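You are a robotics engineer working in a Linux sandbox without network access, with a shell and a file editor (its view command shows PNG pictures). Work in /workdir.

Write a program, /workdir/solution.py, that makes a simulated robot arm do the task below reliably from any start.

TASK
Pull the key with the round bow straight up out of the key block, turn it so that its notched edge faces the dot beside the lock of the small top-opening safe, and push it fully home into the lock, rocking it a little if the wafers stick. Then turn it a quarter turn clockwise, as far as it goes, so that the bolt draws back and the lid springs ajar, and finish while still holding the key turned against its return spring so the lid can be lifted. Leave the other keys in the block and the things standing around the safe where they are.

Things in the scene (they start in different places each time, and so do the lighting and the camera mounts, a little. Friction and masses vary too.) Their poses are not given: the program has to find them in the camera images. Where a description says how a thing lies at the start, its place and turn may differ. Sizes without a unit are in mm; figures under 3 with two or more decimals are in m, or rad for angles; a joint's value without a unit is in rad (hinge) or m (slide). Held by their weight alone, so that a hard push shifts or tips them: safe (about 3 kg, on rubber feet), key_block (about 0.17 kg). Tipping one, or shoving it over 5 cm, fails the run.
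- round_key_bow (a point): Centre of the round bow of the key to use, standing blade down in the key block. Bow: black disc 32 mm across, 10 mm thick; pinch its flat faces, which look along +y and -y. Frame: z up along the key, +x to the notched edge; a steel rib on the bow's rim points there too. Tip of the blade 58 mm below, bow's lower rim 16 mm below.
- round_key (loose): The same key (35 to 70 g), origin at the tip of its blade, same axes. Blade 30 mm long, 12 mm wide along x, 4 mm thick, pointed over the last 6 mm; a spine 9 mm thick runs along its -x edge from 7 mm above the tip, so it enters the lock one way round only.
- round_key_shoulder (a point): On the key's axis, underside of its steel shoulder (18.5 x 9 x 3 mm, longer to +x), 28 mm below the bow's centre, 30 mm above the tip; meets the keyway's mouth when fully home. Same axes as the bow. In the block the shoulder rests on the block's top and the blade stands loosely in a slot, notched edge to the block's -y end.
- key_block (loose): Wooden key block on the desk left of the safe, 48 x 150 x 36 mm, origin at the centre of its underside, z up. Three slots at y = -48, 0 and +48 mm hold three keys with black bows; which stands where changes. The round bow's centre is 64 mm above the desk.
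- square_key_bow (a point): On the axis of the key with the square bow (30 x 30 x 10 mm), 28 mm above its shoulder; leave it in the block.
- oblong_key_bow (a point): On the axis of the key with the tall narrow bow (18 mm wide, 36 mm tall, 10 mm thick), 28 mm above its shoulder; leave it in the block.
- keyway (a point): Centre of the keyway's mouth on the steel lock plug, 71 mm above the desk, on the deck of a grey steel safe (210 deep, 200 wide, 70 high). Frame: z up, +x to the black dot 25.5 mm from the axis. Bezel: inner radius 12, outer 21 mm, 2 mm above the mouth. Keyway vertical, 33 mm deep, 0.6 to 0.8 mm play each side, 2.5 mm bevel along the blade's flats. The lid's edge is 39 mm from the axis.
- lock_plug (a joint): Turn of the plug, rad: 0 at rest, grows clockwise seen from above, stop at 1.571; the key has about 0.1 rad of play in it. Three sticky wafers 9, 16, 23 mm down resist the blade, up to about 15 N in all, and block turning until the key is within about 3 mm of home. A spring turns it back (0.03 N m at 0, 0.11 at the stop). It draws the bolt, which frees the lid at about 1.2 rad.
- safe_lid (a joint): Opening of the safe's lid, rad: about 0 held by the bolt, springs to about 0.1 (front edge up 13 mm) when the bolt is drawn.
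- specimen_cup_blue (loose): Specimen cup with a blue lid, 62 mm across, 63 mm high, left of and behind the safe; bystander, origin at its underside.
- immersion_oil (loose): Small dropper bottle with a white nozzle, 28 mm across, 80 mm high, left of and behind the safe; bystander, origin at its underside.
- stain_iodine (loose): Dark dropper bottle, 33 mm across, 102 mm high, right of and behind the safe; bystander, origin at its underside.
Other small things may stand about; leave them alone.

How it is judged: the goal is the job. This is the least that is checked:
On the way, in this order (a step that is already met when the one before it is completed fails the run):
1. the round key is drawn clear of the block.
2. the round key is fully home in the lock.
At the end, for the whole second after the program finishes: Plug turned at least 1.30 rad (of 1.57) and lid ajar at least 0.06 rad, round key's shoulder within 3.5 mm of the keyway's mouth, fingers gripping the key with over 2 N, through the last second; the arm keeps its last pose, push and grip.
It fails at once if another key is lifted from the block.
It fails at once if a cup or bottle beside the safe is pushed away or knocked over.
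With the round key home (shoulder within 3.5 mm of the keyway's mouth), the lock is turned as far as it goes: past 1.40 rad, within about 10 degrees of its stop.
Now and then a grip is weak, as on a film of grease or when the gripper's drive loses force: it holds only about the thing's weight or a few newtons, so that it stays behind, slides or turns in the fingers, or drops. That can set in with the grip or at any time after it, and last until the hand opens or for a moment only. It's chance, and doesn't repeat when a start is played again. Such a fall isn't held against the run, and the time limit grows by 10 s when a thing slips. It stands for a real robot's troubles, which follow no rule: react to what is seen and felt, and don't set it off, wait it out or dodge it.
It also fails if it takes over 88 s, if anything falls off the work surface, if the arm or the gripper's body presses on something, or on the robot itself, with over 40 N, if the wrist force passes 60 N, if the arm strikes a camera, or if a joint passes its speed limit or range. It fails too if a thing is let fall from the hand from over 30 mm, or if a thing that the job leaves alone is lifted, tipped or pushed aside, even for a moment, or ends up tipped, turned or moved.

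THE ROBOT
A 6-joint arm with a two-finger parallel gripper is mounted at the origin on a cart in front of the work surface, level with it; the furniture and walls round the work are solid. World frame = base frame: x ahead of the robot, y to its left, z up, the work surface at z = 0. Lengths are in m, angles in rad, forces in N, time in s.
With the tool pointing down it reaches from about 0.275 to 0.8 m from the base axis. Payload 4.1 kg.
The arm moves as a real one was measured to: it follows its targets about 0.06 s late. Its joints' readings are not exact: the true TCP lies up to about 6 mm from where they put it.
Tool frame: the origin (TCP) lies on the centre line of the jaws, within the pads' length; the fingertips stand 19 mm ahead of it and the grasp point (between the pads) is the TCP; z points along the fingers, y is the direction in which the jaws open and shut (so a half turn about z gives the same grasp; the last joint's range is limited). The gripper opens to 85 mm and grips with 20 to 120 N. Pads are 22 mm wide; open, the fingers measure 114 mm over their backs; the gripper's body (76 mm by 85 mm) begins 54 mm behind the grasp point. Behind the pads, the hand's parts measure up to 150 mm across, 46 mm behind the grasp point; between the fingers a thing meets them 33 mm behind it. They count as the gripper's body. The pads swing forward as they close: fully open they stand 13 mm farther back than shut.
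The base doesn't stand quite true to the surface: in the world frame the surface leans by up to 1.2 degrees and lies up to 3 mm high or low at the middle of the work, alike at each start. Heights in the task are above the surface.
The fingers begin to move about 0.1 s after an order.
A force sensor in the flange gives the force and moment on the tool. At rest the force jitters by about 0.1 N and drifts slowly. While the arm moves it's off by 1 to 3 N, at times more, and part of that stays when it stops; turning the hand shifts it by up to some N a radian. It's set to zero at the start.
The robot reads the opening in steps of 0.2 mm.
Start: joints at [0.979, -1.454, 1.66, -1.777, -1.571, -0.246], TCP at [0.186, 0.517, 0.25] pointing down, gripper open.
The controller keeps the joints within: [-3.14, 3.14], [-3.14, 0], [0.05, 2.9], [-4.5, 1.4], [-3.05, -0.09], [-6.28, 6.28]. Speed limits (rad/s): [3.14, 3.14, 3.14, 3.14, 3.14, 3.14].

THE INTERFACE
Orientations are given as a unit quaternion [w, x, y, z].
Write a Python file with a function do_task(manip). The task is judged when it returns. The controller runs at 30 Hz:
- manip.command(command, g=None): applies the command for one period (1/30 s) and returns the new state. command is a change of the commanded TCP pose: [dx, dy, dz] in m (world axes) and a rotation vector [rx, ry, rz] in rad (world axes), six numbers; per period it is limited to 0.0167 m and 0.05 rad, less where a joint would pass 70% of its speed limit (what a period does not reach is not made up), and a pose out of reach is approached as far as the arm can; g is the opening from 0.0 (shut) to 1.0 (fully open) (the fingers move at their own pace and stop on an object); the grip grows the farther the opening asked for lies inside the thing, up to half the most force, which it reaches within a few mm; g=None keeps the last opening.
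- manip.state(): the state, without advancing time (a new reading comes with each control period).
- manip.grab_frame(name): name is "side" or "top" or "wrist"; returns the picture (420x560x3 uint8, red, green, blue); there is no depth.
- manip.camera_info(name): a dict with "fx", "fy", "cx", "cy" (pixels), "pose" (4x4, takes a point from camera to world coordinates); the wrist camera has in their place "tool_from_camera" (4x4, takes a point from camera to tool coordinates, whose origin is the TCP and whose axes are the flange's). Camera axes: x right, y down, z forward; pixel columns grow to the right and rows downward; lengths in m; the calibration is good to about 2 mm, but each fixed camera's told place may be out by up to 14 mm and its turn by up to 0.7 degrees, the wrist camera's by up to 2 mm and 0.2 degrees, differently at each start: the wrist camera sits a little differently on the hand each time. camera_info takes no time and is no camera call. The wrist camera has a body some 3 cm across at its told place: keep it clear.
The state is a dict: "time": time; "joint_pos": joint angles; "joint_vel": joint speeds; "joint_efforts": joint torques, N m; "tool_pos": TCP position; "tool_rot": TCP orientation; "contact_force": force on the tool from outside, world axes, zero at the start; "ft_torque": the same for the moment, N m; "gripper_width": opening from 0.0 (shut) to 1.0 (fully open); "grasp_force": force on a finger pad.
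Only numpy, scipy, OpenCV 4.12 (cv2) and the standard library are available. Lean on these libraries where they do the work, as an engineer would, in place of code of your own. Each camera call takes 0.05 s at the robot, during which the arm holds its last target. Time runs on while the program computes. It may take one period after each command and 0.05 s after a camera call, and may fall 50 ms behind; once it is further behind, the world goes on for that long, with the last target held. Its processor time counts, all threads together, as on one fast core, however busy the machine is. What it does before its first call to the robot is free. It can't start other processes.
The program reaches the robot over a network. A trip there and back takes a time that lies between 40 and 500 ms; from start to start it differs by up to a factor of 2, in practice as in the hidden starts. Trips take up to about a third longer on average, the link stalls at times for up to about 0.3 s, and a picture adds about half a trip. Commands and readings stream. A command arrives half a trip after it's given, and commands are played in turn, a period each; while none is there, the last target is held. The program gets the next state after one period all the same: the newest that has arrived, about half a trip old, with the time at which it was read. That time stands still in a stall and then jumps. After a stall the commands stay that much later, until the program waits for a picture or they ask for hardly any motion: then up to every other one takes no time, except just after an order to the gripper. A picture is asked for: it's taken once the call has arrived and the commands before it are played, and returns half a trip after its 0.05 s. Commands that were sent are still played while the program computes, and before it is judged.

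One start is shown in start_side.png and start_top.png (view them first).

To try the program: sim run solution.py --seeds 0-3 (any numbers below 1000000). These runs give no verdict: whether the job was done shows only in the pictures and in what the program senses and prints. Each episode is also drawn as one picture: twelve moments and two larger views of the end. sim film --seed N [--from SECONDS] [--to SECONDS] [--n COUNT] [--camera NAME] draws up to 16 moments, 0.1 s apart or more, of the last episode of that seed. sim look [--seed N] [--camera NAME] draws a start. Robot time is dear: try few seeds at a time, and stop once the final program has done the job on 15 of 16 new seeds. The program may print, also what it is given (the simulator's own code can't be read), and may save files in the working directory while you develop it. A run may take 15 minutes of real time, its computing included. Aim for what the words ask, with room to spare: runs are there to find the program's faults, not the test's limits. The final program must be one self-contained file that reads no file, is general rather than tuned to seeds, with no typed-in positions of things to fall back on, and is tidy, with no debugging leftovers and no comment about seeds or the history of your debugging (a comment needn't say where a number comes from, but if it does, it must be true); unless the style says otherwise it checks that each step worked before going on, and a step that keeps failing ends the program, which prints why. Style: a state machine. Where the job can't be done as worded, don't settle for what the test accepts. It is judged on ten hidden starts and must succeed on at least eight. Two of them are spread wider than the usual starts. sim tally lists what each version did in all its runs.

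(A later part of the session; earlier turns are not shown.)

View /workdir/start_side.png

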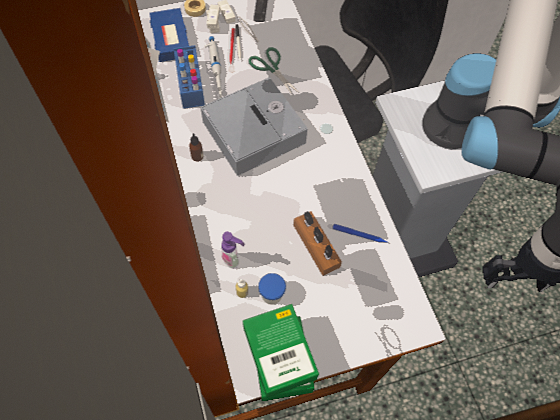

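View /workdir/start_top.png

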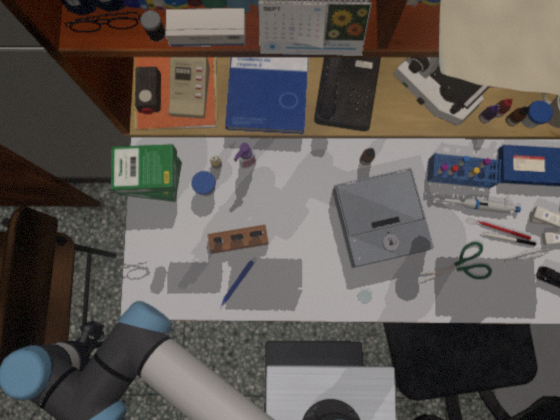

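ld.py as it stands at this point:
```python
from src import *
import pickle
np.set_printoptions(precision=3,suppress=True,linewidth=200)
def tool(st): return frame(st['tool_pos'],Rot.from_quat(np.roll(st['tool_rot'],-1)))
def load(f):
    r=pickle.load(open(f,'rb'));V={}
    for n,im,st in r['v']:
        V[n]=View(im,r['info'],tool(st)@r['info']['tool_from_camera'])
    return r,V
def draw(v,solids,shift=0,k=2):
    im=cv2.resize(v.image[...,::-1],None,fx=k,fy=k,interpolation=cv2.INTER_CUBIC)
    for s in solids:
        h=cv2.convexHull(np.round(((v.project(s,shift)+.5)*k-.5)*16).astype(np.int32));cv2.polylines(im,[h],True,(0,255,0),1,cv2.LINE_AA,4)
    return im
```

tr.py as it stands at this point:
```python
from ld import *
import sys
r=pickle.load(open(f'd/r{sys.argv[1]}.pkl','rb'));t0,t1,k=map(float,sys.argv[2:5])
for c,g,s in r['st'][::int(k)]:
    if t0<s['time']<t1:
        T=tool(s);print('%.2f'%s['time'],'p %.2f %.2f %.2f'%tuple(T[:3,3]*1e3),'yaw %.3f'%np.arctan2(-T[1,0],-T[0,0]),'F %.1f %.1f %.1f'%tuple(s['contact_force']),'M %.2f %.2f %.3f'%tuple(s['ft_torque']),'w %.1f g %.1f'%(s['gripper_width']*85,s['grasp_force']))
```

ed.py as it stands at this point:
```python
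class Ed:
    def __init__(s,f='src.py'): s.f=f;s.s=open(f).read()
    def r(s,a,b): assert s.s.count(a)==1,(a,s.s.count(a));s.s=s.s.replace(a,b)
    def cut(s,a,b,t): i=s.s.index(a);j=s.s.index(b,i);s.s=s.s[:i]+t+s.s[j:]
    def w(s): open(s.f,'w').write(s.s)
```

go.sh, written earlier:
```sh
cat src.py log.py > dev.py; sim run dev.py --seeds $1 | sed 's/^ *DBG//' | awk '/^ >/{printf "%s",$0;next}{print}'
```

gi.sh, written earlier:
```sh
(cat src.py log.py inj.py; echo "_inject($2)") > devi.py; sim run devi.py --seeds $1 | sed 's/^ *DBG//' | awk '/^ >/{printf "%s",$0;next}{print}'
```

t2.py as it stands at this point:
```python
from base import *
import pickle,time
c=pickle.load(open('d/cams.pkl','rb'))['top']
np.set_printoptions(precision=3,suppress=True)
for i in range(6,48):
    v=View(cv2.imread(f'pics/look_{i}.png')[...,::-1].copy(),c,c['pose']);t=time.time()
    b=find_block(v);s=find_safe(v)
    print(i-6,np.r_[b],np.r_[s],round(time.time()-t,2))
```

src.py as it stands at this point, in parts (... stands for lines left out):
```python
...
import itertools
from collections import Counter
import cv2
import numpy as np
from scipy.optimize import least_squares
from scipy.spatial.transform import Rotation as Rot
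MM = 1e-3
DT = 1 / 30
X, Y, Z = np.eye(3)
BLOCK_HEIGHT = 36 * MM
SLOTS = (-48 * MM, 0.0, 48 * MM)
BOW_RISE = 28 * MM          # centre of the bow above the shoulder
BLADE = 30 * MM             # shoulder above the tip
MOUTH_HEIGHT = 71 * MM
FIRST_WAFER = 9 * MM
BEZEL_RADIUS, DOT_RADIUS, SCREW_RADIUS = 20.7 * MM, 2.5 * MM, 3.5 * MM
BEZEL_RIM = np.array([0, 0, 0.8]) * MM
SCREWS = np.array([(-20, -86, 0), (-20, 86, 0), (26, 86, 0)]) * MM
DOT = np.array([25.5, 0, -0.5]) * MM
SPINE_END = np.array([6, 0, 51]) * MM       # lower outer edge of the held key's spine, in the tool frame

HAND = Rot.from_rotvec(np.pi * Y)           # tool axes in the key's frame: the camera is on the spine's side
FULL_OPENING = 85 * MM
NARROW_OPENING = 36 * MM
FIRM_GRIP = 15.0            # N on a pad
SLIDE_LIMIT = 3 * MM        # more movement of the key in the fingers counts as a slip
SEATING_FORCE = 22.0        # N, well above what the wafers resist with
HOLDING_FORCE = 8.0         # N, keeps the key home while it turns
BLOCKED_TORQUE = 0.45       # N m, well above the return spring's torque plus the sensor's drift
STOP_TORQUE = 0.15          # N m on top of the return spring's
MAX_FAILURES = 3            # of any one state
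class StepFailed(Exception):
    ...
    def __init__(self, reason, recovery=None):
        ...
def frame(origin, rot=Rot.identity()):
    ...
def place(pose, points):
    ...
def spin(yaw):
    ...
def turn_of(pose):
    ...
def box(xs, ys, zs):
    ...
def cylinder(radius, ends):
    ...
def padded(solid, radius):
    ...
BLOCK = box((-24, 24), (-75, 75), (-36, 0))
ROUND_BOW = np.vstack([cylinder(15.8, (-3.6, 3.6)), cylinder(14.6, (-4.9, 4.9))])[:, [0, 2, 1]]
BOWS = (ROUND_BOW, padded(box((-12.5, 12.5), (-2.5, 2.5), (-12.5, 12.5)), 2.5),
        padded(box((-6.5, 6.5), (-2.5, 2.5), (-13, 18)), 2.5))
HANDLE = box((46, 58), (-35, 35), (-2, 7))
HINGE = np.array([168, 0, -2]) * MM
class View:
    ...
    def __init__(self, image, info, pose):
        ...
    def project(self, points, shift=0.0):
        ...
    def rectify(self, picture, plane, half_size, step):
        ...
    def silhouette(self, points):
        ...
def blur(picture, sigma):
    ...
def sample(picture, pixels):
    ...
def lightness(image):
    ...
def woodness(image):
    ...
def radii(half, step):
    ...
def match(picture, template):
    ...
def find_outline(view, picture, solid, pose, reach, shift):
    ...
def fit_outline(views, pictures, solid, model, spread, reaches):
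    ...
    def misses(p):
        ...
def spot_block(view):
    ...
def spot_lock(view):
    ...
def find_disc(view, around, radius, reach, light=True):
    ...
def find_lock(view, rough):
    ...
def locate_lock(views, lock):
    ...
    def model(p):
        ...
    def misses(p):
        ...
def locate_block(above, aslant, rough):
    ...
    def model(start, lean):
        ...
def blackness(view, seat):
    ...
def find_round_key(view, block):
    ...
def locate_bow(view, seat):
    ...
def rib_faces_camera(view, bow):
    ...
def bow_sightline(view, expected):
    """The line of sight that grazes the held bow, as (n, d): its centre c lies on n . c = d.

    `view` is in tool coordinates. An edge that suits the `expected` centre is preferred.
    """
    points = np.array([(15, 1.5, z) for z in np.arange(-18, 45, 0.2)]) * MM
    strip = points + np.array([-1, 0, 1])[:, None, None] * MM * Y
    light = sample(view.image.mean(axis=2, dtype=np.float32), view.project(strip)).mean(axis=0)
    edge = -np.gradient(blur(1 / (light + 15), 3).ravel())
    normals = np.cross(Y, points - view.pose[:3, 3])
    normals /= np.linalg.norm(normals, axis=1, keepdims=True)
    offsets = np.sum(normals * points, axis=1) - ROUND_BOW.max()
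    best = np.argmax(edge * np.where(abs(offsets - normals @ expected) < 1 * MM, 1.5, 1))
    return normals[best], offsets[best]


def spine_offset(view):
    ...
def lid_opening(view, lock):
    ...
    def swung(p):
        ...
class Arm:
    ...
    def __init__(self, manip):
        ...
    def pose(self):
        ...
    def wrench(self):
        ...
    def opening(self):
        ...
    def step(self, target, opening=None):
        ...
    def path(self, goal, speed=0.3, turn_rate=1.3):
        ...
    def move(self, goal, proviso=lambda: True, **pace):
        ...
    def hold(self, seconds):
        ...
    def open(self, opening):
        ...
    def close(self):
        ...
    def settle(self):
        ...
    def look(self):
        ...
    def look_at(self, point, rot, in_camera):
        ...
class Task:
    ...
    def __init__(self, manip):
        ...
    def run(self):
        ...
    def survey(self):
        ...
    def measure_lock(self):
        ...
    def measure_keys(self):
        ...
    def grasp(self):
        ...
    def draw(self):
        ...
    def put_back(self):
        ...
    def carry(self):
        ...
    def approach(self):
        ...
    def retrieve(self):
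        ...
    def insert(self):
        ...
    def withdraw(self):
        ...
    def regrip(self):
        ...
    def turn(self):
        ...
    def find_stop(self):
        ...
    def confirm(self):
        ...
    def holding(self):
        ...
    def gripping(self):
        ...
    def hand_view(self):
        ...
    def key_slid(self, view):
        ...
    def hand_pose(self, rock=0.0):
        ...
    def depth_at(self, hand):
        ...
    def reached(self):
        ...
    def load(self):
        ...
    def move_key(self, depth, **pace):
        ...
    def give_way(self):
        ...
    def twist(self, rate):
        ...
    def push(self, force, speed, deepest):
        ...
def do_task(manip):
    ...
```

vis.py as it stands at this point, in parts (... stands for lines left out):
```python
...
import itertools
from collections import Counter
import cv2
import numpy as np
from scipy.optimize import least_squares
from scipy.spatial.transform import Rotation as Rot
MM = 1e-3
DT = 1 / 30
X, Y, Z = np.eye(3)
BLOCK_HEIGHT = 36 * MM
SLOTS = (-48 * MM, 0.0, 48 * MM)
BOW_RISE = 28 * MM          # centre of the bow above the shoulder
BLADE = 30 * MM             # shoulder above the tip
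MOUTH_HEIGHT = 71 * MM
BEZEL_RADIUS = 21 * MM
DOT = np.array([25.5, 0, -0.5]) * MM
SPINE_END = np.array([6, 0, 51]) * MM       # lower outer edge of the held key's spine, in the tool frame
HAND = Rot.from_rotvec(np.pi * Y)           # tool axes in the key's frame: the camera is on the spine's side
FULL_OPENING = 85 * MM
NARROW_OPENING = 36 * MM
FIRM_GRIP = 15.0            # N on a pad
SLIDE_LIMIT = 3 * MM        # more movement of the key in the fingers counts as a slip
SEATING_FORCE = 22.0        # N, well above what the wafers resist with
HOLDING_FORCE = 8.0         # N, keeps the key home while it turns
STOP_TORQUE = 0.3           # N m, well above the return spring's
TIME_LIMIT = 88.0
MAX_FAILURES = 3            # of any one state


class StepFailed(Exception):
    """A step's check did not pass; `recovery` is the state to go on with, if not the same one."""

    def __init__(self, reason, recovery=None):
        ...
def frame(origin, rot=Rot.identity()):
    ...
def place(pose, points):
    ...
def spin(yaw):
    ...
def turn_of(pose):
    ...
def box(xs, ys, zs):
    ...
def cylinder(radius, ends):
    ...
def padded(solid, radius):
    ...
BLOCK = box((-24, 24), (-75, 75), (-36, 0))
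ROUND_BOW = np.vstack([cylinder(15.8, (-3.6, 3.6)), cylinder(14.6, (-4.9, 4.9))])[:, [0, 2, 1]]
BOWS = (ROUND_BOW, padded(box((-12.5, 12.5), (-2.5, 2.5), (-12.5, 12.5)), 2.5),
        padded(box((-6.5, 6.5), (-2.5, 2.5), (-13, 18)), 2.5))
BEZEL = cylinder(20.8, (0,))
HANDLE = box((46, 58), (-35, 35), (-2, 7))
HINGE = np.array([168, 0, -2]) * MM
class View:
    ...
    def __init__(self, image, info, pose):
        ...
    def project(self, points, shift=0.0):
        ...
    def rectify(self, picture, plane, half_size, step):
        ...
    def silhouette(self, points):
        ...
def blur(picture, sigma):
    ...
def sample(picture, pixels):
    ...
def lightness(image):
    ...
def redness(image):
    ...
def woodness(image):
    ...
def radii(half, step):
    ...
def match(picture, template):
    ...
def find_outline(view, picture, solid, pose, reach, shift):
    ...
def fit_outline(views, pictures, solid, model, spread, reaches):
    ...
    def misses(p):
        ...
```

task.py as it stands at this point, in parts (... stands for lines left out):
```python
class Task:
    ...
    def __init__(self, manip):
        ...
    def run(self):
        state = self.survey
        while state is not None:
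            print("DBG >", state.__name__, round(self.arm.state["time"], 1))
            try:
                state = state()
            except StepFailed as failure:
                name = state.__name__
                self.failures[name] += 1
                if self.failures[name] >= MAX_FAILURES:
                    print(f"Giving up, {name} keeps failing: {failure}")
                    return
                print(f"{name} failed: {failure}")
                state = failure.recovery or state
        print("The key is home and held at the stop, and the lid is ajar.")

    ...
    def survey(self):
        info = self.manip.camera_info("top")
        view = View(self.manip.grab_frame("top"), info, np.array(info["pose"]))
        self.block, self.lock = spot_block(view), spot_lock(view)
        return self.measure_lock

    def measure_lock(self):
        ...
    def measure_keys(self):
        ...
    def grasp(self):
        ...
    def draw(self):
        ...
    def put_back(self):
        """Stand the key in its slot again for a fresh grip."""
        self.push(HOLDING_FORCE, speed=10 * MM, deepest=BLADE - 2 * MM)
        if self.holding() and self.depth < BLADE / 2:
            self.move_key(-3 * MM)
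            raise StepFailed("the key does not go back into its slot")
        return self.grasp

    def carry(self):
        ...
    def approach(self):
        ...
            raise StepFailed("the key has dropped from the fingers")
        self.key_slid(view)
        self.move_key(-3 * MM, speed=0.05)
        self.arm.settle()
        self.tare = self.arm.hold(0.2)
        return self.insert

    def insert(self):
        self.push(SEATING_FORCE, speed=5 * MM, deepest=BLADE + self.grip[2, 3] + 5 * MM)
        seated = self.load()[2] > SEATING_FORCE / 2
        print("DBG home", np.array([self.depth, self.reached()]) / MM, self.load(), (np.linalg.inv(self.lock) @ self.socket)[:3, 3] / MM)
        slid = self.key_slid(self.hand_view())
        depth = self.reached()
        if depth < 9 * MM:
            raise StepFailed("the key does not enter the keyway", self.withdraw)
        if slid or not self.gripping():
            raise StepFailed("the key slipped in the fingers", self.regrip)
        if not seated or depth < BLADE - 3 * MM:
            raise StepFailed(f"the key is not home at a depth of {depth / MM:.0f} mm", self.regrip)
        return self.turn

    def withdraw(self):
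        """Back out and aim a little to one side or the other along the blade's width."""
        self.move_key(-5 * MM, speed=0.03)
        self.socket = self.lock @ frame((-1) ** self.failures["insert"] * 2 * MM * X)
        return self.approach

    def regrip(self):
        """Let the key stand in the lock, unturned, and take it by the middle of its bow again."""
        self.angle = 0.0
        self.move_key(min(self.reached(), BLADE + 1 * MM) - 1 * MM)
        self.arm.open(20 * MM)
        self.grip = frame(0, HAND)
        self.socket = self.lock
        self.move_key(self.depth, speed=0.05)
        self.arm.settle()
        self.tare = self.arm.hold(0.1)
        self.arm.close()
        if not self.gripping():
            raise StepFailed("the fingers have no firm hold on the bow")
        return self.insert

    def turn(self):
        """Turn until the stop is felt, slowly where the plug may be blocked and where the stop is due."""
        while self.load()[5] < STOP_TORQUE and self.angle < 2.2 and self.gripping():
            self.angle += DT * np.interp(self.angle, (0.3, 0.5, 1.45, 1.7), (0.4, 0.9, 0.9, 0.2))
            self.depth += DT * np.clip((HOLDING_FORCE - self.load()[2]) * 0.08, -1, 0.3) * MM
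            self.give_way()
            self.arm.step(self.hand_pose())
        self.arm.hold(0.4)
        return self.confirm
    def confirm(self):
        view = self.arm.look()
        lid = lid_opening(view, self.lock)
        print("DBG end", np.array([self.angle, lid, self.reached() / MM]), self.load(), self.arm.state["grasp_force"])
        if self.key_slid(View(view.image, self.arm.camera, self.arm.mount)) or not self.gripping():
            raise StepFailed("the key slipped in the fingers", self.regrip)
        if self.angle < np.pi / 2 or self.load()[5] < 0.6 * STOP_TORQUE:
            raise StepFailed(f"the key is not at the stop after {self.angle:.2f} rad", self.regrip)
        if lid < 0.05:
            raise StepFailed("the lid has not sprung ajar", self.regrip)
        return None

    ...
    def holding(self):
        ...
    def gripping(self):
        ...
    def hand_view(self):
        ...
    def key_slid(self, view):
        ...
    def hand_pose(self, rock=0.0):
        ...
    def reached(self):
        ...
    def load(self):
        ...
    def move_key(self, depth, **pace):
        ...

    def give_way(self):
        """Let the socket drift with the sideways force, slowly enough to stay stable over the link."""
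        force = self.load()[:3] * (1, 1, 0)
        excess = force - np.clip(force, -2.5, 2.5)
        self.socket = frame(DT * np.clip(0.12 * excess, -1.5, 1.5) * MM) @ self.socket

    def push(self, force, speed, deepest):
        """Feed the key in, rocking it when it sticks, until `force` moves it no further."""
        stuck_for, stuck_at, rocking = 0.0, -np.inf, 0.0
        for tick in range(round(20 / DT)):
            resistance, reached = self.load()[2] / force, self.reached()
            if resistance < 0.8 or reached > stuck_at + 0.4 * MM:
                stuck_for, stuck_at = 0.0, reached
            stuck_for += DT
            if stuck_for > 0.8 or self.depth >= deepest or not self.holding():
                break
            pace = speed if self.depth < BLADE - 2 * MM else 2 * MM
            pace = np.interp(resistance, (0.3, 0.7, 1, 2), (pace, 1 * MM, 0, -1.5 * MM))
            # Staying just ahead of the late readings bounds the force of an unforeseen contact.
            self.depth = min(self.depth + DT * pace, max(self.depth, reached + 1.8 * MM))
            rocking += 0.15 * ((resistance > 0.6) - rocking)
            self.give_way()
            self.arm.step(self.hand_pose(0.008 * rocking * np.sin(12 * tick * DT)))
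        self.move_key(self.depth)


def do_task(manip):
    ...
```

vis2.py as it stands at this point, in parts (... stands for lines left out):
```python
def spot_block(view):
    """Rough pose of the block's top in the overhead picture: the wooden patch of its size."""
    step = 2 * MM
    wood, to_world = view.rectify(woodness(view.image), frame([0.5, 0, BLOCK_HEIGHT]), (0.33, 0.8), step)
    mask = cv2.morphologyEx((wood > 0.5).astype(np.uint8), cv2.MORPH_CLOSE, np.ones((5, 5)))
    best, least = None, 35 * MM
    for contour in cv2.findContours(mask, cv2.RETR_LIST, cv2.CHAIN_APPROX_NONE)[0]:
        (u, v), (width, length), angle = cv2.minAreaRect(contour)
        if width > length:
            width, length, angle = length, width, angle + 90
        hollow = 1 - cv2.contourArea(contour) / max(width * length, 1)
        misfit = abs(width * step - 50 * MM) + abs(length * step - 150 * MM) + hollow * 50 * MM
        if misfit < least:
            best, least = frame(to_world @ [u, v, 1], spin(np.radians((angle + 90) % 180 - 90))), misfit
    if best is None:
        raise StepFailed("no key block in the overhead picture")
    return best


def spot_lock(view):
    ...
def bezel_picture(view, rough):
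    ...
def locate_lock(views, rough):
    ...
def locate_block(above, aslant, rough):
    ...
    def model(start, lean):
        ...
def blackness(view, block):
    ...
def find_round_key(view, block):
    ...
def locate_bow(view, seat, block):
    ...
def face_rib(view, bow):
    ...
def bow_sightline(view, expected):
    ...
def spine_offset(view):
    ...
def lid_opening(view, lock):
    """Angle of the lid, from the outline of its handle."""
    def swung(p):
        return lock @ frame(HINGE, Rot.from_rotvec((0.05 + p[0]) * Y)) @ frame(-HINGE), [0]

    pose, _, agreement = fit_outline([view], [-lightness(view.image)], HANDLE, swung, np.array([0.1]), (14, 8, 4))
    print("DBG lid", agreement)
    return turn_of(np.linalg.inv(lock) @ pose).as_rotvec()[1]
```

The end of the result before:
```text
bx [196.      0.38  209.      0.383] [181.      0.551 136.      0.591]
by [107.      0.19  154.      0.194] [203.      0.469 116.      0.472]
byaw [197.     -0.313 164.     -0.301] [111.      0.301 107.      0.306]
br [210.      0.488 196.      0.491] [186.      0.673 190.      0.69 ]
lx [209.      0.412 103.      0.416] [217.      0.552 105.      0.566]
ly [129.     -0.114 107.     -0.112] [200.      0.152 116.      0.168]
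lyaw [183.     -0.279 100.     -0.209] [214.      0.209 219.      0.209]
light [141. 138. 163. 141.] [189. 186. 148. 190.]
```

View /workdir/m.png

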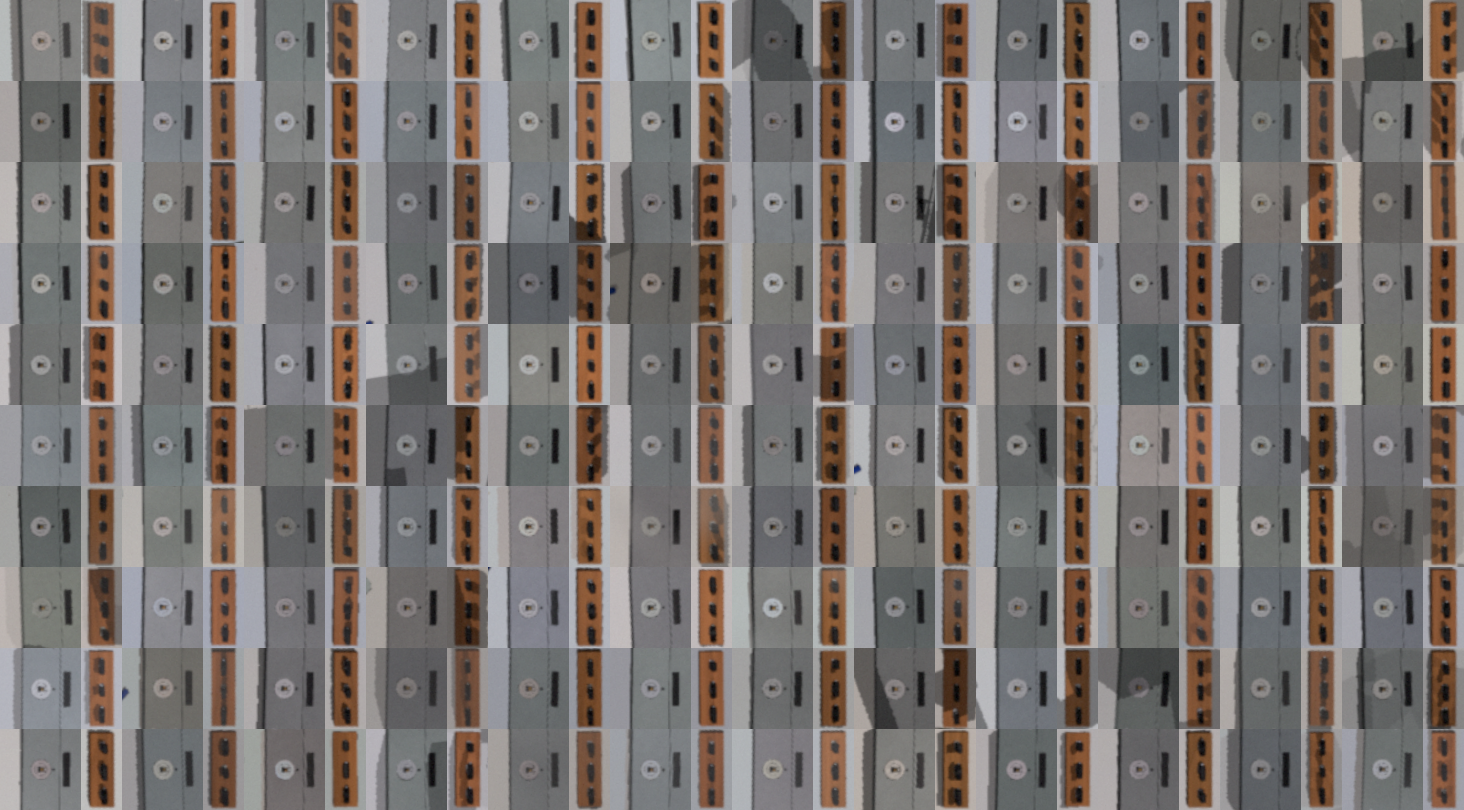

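```bash
cd /workdir; sed -i 's/NARROW_OPENING = 36/NARROW_OPENING = 28/' src.py; sh gi.sh 205 "'insert',2,99,9.95"; sh gi.sh 146 "'draw',0.4,99,9.99"; sh gi.sh 190 "'approach',1.0,99,10.0"; sh go.sh 136;  python3 - <<'E'
from ld import *
c=pickle.load(open('d/cams.pkl','rb'))['side']
for i in range(1,5):
    v=View(cv2.imread(f'pics/look_{i}.png')[...,::-1].copy(),c,c['pose'])
    for f in spot_block,spot_lock:
        try: T=f(v);print(T[:2,3],np.arctan2(T[1,0],T[0,0]))
        except StepFailed as e: print(e)
E
```

```text
seed 205: ran (54.33 s, 0.74 s of it while the program computed)
  peaks (forces smoothed over 0.04 s; joint_speed as a share of its limit): {'wrist_N': 23.1, 'joint_speed': 0.56}
  printed:
 > survey 0.0 > measure_lock 0.0 lock [490.359  67.246  75.207] [ 0.003 -0.006  1.   ] [2.111 3.391 0.   ] [0.188 0.091 0.018 0.117 0.105 0.106]
 > measure_keys 9.8 block [456.829 388.804  43.469] [ 0.014 -0.004  1.   ] [ 0.148  0.184 -0.396] 0.9920634920634921
 keys (1, 0, 2) [0.25  0.108]
 > grasp 15.3 bow [0.13  0.681 0.   ] 0.83
 rib -0.00
 > draw 19.6 slide 0.2
 inhand [ 0.223  0.2   -0.   ]
 > carry 21.7 > approach 24.1 slide 0.2
 > insert 26.5 home [35.016 34.27 ] [ 0.323 -0.062  0.828  0.002  0.002  0.004] [0. 0. 0.]
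 slide -2.6
    insert failed: the key slipped in the fingers
 > regrip 38.6 > insert 40.6 home [35.067 33.96 ] [-1.789  0.254  5.242  0.05   0.447 -0.006] [0. 0. 0.]
 slide -19.8
    insert failed: the key slipped in the fingers
 > regrip 43.8 > insert 46.2 home [30.198 29.089] [-6.389  1.207 19.721  0.308  1.541 -0.011] [-1.197 -0.165 -0.017]
 slide -9.1
    Giving up, insert keeps failing: the key slipped in the fingers
    log 49318
seed 205 drawn, picture: /workdir/pics/film_25_205.png
1 run
seed 146: ran (45.05 s, 0.84 s of it while the program computed)
  peaks (forces smoothed over 0.04 s; joint_speed as a share of its limit): {'wrist_N': 23.28, 'joint_speed': 0.54}
  printed:
 > survey 0.0 > measure_lock 0.0 lock [460.456  39.144  73.937] [ 0.005 -0.012  1.   ] [-0.683  0.756  0.   ] [0.249 0.209 0.023 0.076 0.135 0.159]
 > measure_keys 8.6 block [476.241 349.928  41.219] [ 0.007 -0.006  1.   ] [ 0.438 -0.528 -1.126] 1.0
 keys (2, 0, 1) [0.335 0.091]
 > grasp 13.3 bow [0.525 1.061 0.   ] 0.88
 rib -0.18
 > draw 17.0 slide 30.1
    draw failed: the key is slipping from the fingers
 > put_back 18.5 slide 0.0
 > grasp 18.9 bow [-0.086 -0.14   0.   ] 0.91
 rib -0.23
 > draw 22.5 slide 0.0
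 inhand [ 0.298  0.2   -0.002]
 > carry 24.5 > approach 26.8 slide 0.0
 > insert 28.6 home [32.317 31.314] [-5.873  0.832 19.28   0.33   1.85   0.02 ] [-0.934 -0.06  -0.006]
 slide 0.0
 > turn 38.4 > find_stop 40.8 > confirm 43.2 lid 0.8765432098765432
 end [ 1.903  0.083 31.01 ] [-2.099 -1.33   8.377  0.382 -0.527  0.277] 62.09212303161621
 slide 0.0
    The key is home and held at the stop, and the lid is ajar.
    log 63988
seed 146 drawn, picture: /workdir/pics/film_26_146.png
1 run
seed 190: ran (62.74 s, 0.79 s of it while the program computed)
  peaks (forces smoothed over 0.04 s; joint_speed as a share of its limit): {'wrist_N': 24.35, 'joint_speed': 0.57}
  printed:
 > survey 0.0 > measure_lock 0.0 lock [494.374  21.459  73.352] [ 0.005 -0.005  1.   ] [2.122 0.831 0.   ] [0.15  0.176 0.15  0.062 0.075 0.066]
 > measure_keys 10.0 block [494.811 429.431  41.209] [ 0.016 -0.005  1.   ] [ 0.792 -1.12  -0.907] 0.9922480620155039
 keys (1, 2, 0) [0.355 0.094]
 > grasp 16.1 bow [0.493 0.824 0.   ] 0.78
 rib -0.02
 > draw 20.5 slide 0.2
 inhand [0.129 0.2   0.001]
 > carry 22.5 > approach 25.2 slide 0.2
 > insert 27.8 home [35.021 34.256] [-0.113 -0.035 -0.181 -0.005 -0.021  0.006] [0. 0. 0.]
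 slide -2.0
    insert failed: the key slipped in the fingers
 > regrip 40.6 > insert 42.7 home [35.067 34.015] [-1.302 -0.201  1.897 -0.118  0.223 -0.011] [0. 0. 0.]
 slide -20.9
    insert failed: the key slipped in the fingers
 > regrip 45.9 > insert 48.6 home [30.18  29.057] [-5.582  0.646 20.492  0.132  1.662  0.004] [-0.728  0.069 -0.012]
 slide -0.1
 > turn 55.6 > find_stop 58.0 > confirm 60.4 lid 0.8888888888888888
 end [ 1.916  0.101 28.627] [ 1.636 -3.087  7.853  0.567 -0.781  0.642] 64.4925856590271
 slide -0.1
    The key is home and held at the stop, and the lid is ajar.
    log 81209
seed 190 drawn, picture: /workdir/pics/film_27_190.png
1 run
seed 136: ran (43.33 s, 0.74 s of it while the program computed)
  peaks (forces smoothed over 0.04 s; joint_speed as a share of its limit): {'wrist_N': 21.46, 'joint_speed': 0.55}
  printed:
 > survey 0.0 > measure_lock 0.0 lock [ 522.656 -115.566   71.421] [ 0.008 -0.007  1.   ] [2.946 2.456 0.   ] [0.139 0.109 0.12  0.193 0.087 0.119]
 > measure_keys 9.7 block [565.74  257.613  37.835] [ 0.017 -0.007  1.   ] [ 0.519 -1.684 -0.687] 0.9905660377358491
 keys (0, 2, 1) [0.251 0.095]
 > grasp 15.1 bow [0.662 0.263 0.   ] 0.95
 rib -0.06
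 > draw 18.9 slide -0.2
 inhand [ 0.302  0.2   -0.002]
 > carry 20.9 > approach 23.3 slide 0.0
 > insert 25.4 home [33.203 31.911] [-5.039  3.11  20.475  0.789  1.651 -0.   ] [-0.486  0.022 -0.009]
 slide 0.0
 > turn 36.6 > find_stop 39.0 > confirm 41.4 lid 0.9156626506024096
 end [ 1.896  0.098 31.517] [-1.12  -0.799  8.411 -0.334 -0.202  0.387] 62.06248998641968
 slide 0.0
    The key is home and held at the stop, and the lid is ajar.
    log 61639
seed 136 drawn, picture: /workdir/pics/film_28_136.png
1 run
[0.499 0.403] 0.14481251348733942
[0.48  0.038] -0.20943951023931953
[0.464 0.25 ] -0.03446902767278657
[ 0.488 -0.03 ] 0.27925268031909267
[0.454 0.355] -0.2449785960381
[0.442 0.002] -0.13962634015954636
[0.425 0.349] -0.24958692998837306
[ 0.424 -0.014] 0.0
```

```bash
cd /workdir; python3 - <<'E'
from ld import *
o=[]
for f in '49318','81209':
    r,V=load(f'd/r{f}.pkl')
    o.append(np.hstack([cv2.resize((255*(V[i].image[215:400,160:270,::-1]/255)**.55).astype(np.uint8),None,fx=4,fy=4,interpolation=cv2.INTER_CUBIC) for i in (9,10,11,12)]))
cv2.imwrite('m.png',np.vstack(o))
E
python3 tr.py 49318 28 47 12
```

View /workdir/m.png

```text
28.31 p 491.28 66.96 130.52 yaw -0.137 F -0.7 1.3 -0.3 M 0.01 -0.03 0.010 w 9.1 g 60.2
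28.72 p 491.26 66.99 128.85 yaw -0.137 F -0.5 1.7 -0.1 M -0.01 -0.02 0.030 w 9.1 g 60.2
29.14 p 491.27 66.98 127.14 yaw -0.137 F -0.5 1.6 0.5 M -0.01 -0.02 0.030 w 9.9 g 0.1
29.52 p 491.27 67.00 125.53 yaw -0.137 F -0.4 1.5 0.8 M 0.01 -0.03 0.020 w 9.9 g 0.2
29.92 p 491.25 66.99 123.99 yaw -0.137 F -0.3 1.5 0.6 M 0.01 -0.02 0.018 w 9.9 g 0.2
30.32 p 491.23 67.00 122.43 yaw -0.137 F -0.5 1.8 0.9 M 0.01 -0.02 0.013 w 9.9 g 0.2
30.70 p 491.19 67.00 120.93 yaw -0.137 F -0.3 1.2 0.7 M 0.02 -0.02 0.003 w 9.9 g 0.2
31.14 p 491.22 67.02 119.51 yaw -0.137 F -0.3 1.5 0.9 M 0.02 -0.02 0.020 w 9.9 g 0.2
31.48 p 491.19 67.03 118.09 yaw -0.137 F -0.4 1.4 0.8 M 0.02 -0.02 0.027 w 9.9 g 0.2
31.93 p 491.15 67.02 116.48 yaw -0.137 F -0.5 1.4 1.1 M 0.03 -0.02 0.024 w 9.9 g 0.2
32.34 p 491.13 67.05 114.78 yaw -0.137 F -0.6 1.5 0.7 M 0.01 -0.03 0.003 w 9.9 g 0.3
32.65 p 491.12 67.04 113.58 yaw -0.137 F -0.5 1.8 0.7 M 0.03 -0.02 0.029 w 9.9 g 0.3
33.13 p 491.09 67.07 111.88 yaw -0.137 F -0.5 1.7 0.7 M 0.02 -0.03 0.025 w 9.9 g 0.3
33.50 p 491.08 67.06 110.22 yaw -0.137 F -0.2 1.7 0.9 M 0.04 -0.03 0.006 w 9.9 g 0.3
33.94 p 491.07 67.05 108.80 yaw -0.137 F -0.9 2.0 0.8 M 0.04 -0.02 0.000 w 9.9 g 0.3
34.32 p 491.07 67.07 107.47 yaw -0.137 F -0.3 1.9 1.0 M 0.03 -0.03 0.016 w 9.9 g 0.3
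34.72 p 491.00 67.07 105.76 yaw -0.137 F -0.6 1.4 1.2 M 0.02 -0.01 -0.004 w 9.9 g 0.3
35.11 p 491.01 67.09 104.80 yaw -0.137 F -0.4 1.6 1.3 M 0.01 -0.06 0.016 w 9.9 g 0.3
35.53 p 491.00 67.06 103.96 yaw -0.137 F -0.6 1.5 1.3 M 0.01 -0.02 0.017 w 9.9 g 0.3
35.91 p 490.97 67.10 103.18 yaw -0.137 F -0.4 1.5 1.3 M 0.01 -0.02 0.004 w 9.9 g 0.3
36.29 p 490.95 67.08 102.37 yaw -0.137 F -0.6 1.6 0.8 M 0.02 0.00 0.015 w 9.9 g 0.3
36.73 p 490.94 67.11 101.56 yaw -0.137 F -0.7 1.7 0.9 M 0.03 -0.04 0.010 w 9.9 g 0.3
37.08 p 490.94 67.10 100.82 yaw -0.137 F -0.5 1.8 1.0 M 0.02 -0.03 0.025 w 9.9 g 0.3
37.54 p 490.94 67.11 100.08 yaw -0.137 F -0.8 1.8 0.8 M 0.01 -0.01 0.014 w 9.9 g 0.2
37.93 p 490.91 67.11 99.09 yaw -0.137 F -0.6 1.7 1.0 M 0.00 -0.02 0.011 w 9.9 g 0.2
38.87 p 490.89 67.09 98.21 yaw -0.137 F -0.5 1.4 0.5 M 0.02 -0.02 0.026 w 9.9 g 0.2
39.27 p 490.88 67.13 98.70 yaw -0.137 F -0.9 1.8 0.4 M -0.00 -0.01 0.023 w 20.0 g 0.0
39.62 p 490.78 67.11 99.34 yaw -0.137 F -0.9 1.3 -0.3 M -0.00 -0.02 0.012 w 20.0 g 0.0
40.04 p 490.74 67.12 103.22 yaw -0.137 F -0.5 1.3 -0.4 M 0.02 -0.00 0.013 w 20.0 g 0.0
40.46 p 490.71 67.13 103.18 yaw -0.137 F -0.7 1.4 -0.0 M 0.02 0.04 0.014 w 9.2 g 60.5
40.86 p 490.73 67.12 103.22 yaw -0.137 F -0.6 1.6 -0.1 M 0.04 0.02 0.012 w 9.2 g 60.5
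41.25 p 490.81 67.12 102.84 yaw -0.137 F -1.8 1.8 4.3 M 0.07 0.40 0.051 w 9.2 g 61.0
41.66 p 490.80 67.12 102.07 yaw -0.137 F -1.8 1.8 4.7 M 0.09 0.41 0.034 w 9.2 g 61.0
42.02 p 490.80 67.15 101.34 yaw -0.137 F -2.1 2.0 5.0 M 0.08 0.44 0.017 w 9.2 g 61.0
42.45 p 490.78 67.14 100.60 yaw -0.137 F -2.2 1.8 5.0 M 0.07 0.44 0.017 w 9.2 g 61.1
42.79 p 490.76 67.13 99.76 yaw -0.137 F -2.2 2.1 4.7 M 0.07 0.43 0.013 w 9.2 g 61.0
43.82 p 490.65 67.15 98.15 yaw -0.137 F -0.8 1.6 1.2 M 0.03 0.05 0.003 w 9.2 g 60.6
44.23 p 490.58 67.15 98.39 yaw -0.137 F 0.0 1.6 -1.2 M 0.01 -0.10 -0.001 w 9.2 g 60.5
44.59 p 490.67 67.15 98.66 yaw -0.137 F -0.6 1.4 0.2 M 0.02 -0.02 0.020 w 20.0 g 0.0
45.02 p 490.66 67.12 102.70 yaw -0.137 F -0.3 1.0 -0.2 M 0.01 -0.02 0.021 w 20.0 g 0.0
45.41 p 491.00 67.04 117.76 yaw -0.137 F -0.5 1.6 0.1 M 0.03 -0.02 0.006 w 20.0 g 0.0
45.81 p 490.92 67.04 118.00 yaw -0.137 F -0.3 1.8 -0.1 M 0.03 -0.01 0.005 w 20.0 g 0.0
46.20 p 490.92 67.07 117.98 yaw -0.137 F -0.2 1.7 -0.1 M 0.03 -0.03 0.014 w 8.9 g 62.5
46.59 p 490.92 67.05 117.98 yaw -0.137 F -0.4 1.7 -0.5 M 0.03 -0.05 0.013 w 8.9 g 62.5
46.98 p 490.92 67.08 116.82 yaw -0.137 F -1.2 1.6 1.1 M 0.03 0.10 0.011 w 8.9 g 62.6
```

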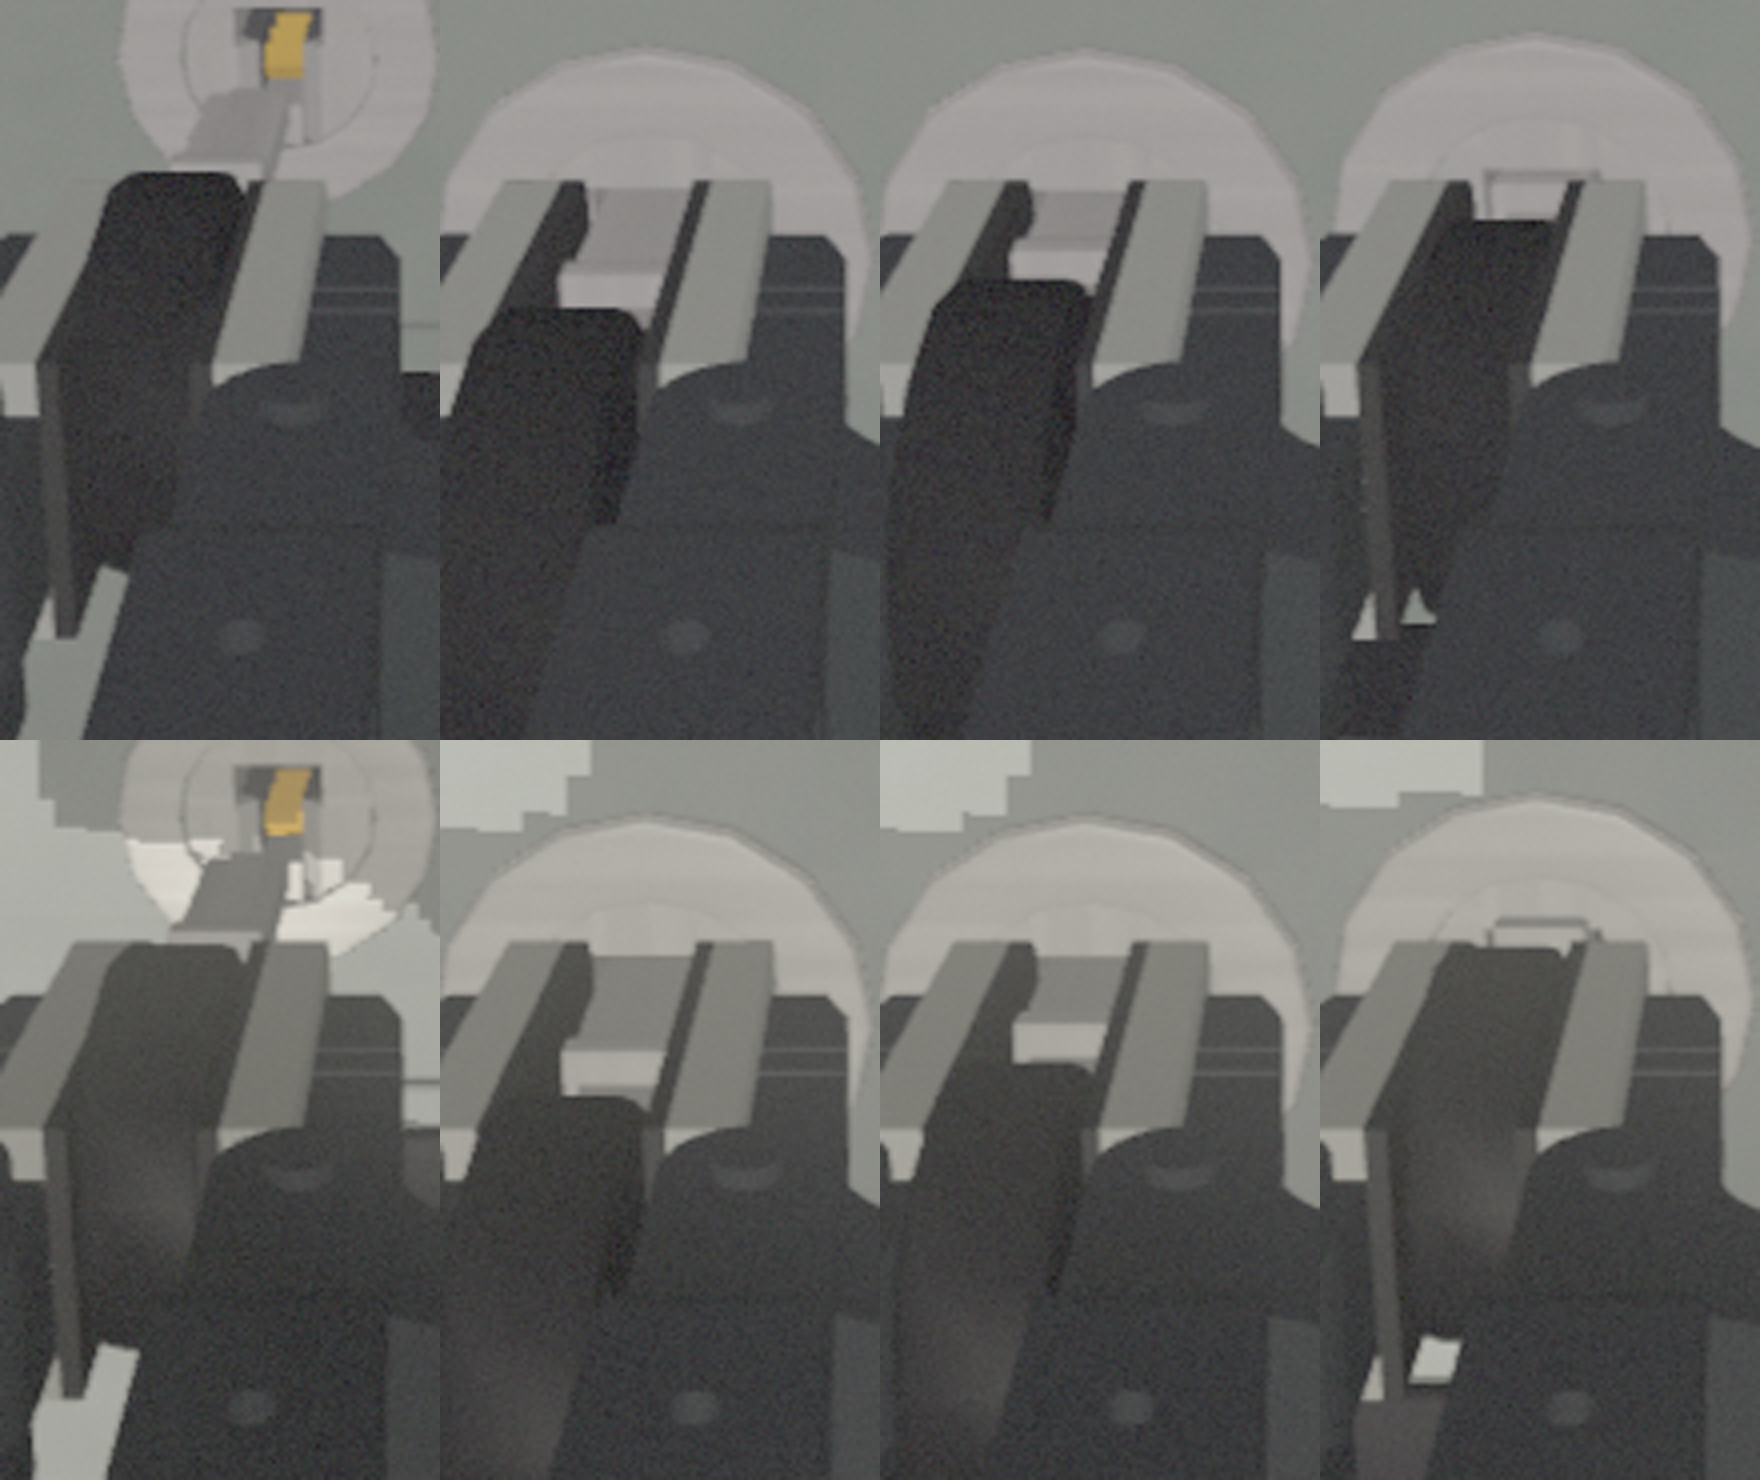

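```bash
cd /workdir; python3 - <<'E'
from ed import Ed
e=Ed()
e.r('np.arange(-18, 45, 0.2)','np.arange(-30, 45, 0.2)')
e.r('MAX_FAILURES = 3 ','MAX_FAILURES = 4 ')
e.r('''        info = self.manip.camera_info("top")
        view = View(self.manip.grab_frame("top"),''','''        camera = ("top", "side")[self.failures["survey"] % 2]
        info = self.manip.camera_info(camera)
        view = View(self.manip.grab_frame(camera),''')
e.s=e.s.replace('in the overhead picture',"in a fixed camera's picture")
e.cut('    def insert','    def withdraw','''    def insert(self):
        # A weak grip is put up with only until the key is deep enough to stand by itself.
        self.push(SEATING_FORCE, speed=5 * MM, deepest=BLADE + self.grip[2, 3] + 6 * MM,
                  proviso=lambda: self.gripping() or self.holding() and self.reached() < FIRST_WAFER + 4 * MM)
        seated = self.load()[2] > SEATING_FORCE / 2
        print("DBG home", np.array([self.depth, self.reached()]) / MM, self.load(), (np.linalg.inv(self.lock) @ self.socket)[:3, 3] / MM)
        if not self.holding():
            raise StepFailed("the key has dropped from the fingers", self.retrieve)
        self.key_slid(self.hand_view())
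        depth = self.reached()
        if depth > FIRST_WAFER / 3 and (abs(self.grip[2, 3]) > SLIDE_LIMIT or not self.gripping()):
            raise StepFailed("the key slipped in the fingers", self.regrip)
        if depth < FIRST_WAFER:
            raise StepFailed("the key does not enter the keyway", self.withdraw)
        if not seated or depth < BLADE - 3 * MM:
            raise StepFailed(f"the key is not home at a depth of {depth / MM:.0f} mm", self.regrip)
        return self.turn

''')
e.cut('    def regrip','    def turn(','''    def regrip(self):
        """Let the key stand in the lock, unturned, and take it by the middle of its bow again."""
        depth = np.clip(self.reached(), FIRST_WAFER, BLADE) if self.holding() else FIRST_WAFER
        self.angle = 0.0
        self.move_key(self.reached() - 0.5 * MM)
        self.arm.open(20 * MM)
        self.socket, self.grip = self.lock, frame(0, HAND)
        self.move_key(depth, speed=0.05)
        if self.key_slid(self.hand_view()):
            self.grip = frame(0, HAND)
            self.move_key(np.clip(self.depth, FIRST_WAFER, BLADE + 2 * MM), speed=0.05)
            self.arm.settle()
        self.tare = self.arm.hold(0.1)
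        self.arm.close()
        if not self.gripping():
            raise StepFailed("the fingers get no firm hold on a key standing in the lock")
        return self.insert

''')
e.r('def push(self, force, speed, deepest)','def push(self, force, speed, deepest, proviso)')
e.r('self.depth >= deepest or not self.holding()','self.depth >= deepest or not proviso()')
e.r('deepest=BLADE - 2 * MM)','deepest=BLADE - 2 * MM, proviso=self.holding)')
e.r('''    return turn_of(np.linalg.inv(lock) @ pose).as_rotvec()[1]''','''    if agreement < 0.4:
        raise StepFailed("the lid's handle is not seen")
    return turn_of(np.linalg.inv(lock) @ pose).as_rotvec()[1]''')
e.r('''        print("The key is home and held at the stop, and the lid is ajar.")
''','')
e.r('''ajar", self.regrip)
''','''ajar", self.regrip)
        print(f"Done: the key is home and held at the stop after {self.angle:.2f} rad; the lid is {lid:.2f} rad ajar.")
''')
e.w()
E
sh gi.sh 205 "'insert',2,99,9.95"; sh gi.sh 196 "'insert',4,3,9.93); _f=find_round_key; find_round_key=(lambda v,b:_f(v,b)@frame(0,spin(np.pi))"; sh gi.sh 186 "'carry',1.5,0.1,9.97"
```

```text
seed 205: ran (61.7 s, 0.85 s of it while the program computed)
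  peaks (forces smoothed over 0.04 s; joint_speed as a share of its limit): {'wrist_N': 24.14, 'joint_speed': 0.56}
  printed:
 > survey 0.0 > measure_lock 0.0 lock [490.25   67.292  75.04 ] [ 0.004 -0.007  1.   ] [2.056 3.355 0.   ] [0.162 0.135 0.089 0.11  0.153 0.164]
 > measure_keys 9.8 block [456.857 388.854  43.664] [ 0.014 -0.005  1.   ] [ 0.303  0.394 -0.544] 0.9920634920634921
 keys (1, 0, 2) [0.247 0.11 ]
 > grasp 15.3 bow [0.065 0.623 0.   ] 0.79
 rib -0.00
 > draw 19.6 slide 5.8
    draw failed: the key is slipping from the fingers
 > put_back 21.3 slide 0.0
 > grasp 26.8 bow [0.287 0.117 0.   ] 0.79
 rib 0.06
 > draw 31.4 slide 0.2
 inhand [ 0.303  0.3   -0.   ]
 > carry 33.6 > approach 36.1 slide 0.2
 > insert 38.5 home [14.655 13.238] [ 0.176  0.367  1.135  0.016 -0.025 -0.009] [0. 0. 0.]
 slide -4.6
    insert failed: the key slipped in the fingers
 > regrip 43.5 slide -0.5
 > insert 46.0 home [30.965 29.914] [-6.896  0.682 20.584  0.192  2.022  0.014] [-0.783 -0.109 -0.011]
 slide -0.0
 > turn 54.4 > find_stop 56.8 > confirm 59.5 lid 0.9156626506024096
 end [ 1.943  0.1   29.474] [ 3.081 -1.01   7.69   0.054 -0.651  0.462] 64.13359522819519
 slide -0.0
    Done: the key is home and held at the stop after 1.94 rad; the lid is 0.10 rad ajar.
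    log 49318
seed 205 drawn, picture: /workdir/pics/film_29_205.png
1 run
seed 196: ran (55.04 s, 0.84 s of it while the program computed)
  peaks (forces smoothed over 0.04 s; joint_speed as a share of its limit): {'wrist_N': 29.54, 'joint_speed': 0.59}
  printed:
 > survey 0.0 > measure_lock 0.0 lock [435.2     3.166  73.651] [ 0.001 -0.012  1.   ] [-0.227  1.217  0.   ] [0.049 0.146 0.111 0.15  0.046 0.111]
 > measure_keys 9.5 block [374.339 318.136  41.567] [ 0.016 -0.007  1.   ] [ 0.407 -0.779 -1.559] 1.0
 keys (2, 0, 1) [0.25  0.092]
 > grasp 14.6 bow [ 0.165 -1.328  0.   ] 0.93
 rib 0.80
    grasp failed: the key stands the other way round
 > grasp 19.1 bow [ 0.442  0.32  -0.   ] 0.74
 rib 0.03
 > draw 26.1 slide 0.0
 inhand [ 0.3    0.2   -0.002]
 > carry 28.1 > approach 30.8 slide 0.0
 > insert 33.1 home [17.046 15.426] [-0.918 -0.214  3.55  -0.078  0.139  0.007] [-0.038  0.009 -0.001]
 slide -1.2
    insert failed: the key slipped in the fingers
 > regrip 38.2 slide -0.7
 > insert 40.0 home [34.724 33.73 ] [-5.403  0.483 22.152  0.212  1.674  0.008] [-0.68   0.161 -0.011]
 slide -1.1
 > turn 48.1 > find_stop 50.5 > confirm 53.0 lid 0.9156626506024096
 end [ 1.923  0.092 33.283] [ 2.012 -3.696  9.188 -0.086  0.082  0.421] 64.93449568748474
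 slide -1.1
    Done: the key is home and held at the stop after 1.92 rad; the lid is 0.09 rad ajar.
    log 86494
seed 196 drawn, picture: /workdir/pics/film_30_196.png
1 run
seed 186: ran (25.55 s, 0.81 s of it while the program computed)
  peaks (forces smoothed over 0.04 s; joint_speed as a share of its limit): {'wrist_N': 3.91, 'joint_speed': 0.56}
  printed:
 > survey 0.0 > measure_lock 0.0 lock [473.035  82.604  74.192] [-0.003 -0.013  1.   ] [0.168 1.043 0.   ] [0.26  0.307 0.365 0.38  0.261 0.095]
 > measure_keys 9.6 block [474.913 430.9    41.762] [ 0.015 -0.006  1.   ] [ 0.27  -0.443 -1.789] 1.0
 keys (1, 2, 0) [0.272 0.093]
 > grasp 15.3 bow [0.179 0.797 0.   ] 0.68
 rib 0.14
 > draw 19.4 slide 0.6
 inhand [ 0.467  0.2   -0.005]
 > carry 21.5    carry failed: the key has dropped from the fingers
 > retrieve 23.8    retrieve failed: the key fell on the way, and its bow's faces cannot be pinched while it lies flat
 > retrieve 23.8    retrieve failed: the key fell on the way, and its bow's faces cannot be pinched while it lies flat
 > retrieve 23.8    retrieve failed: the key fell on the way, and its bow's faces cannot be pinched while it lies flat
 > retrieve 23.8    Giving up, retrieve keeps failing: the key fell on the way, and its bow's faces cannot be pinched while it lies flat
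    log 66966
seed 186 drawn, picture: /workdir/pics/film_31_186.png
1 run
```

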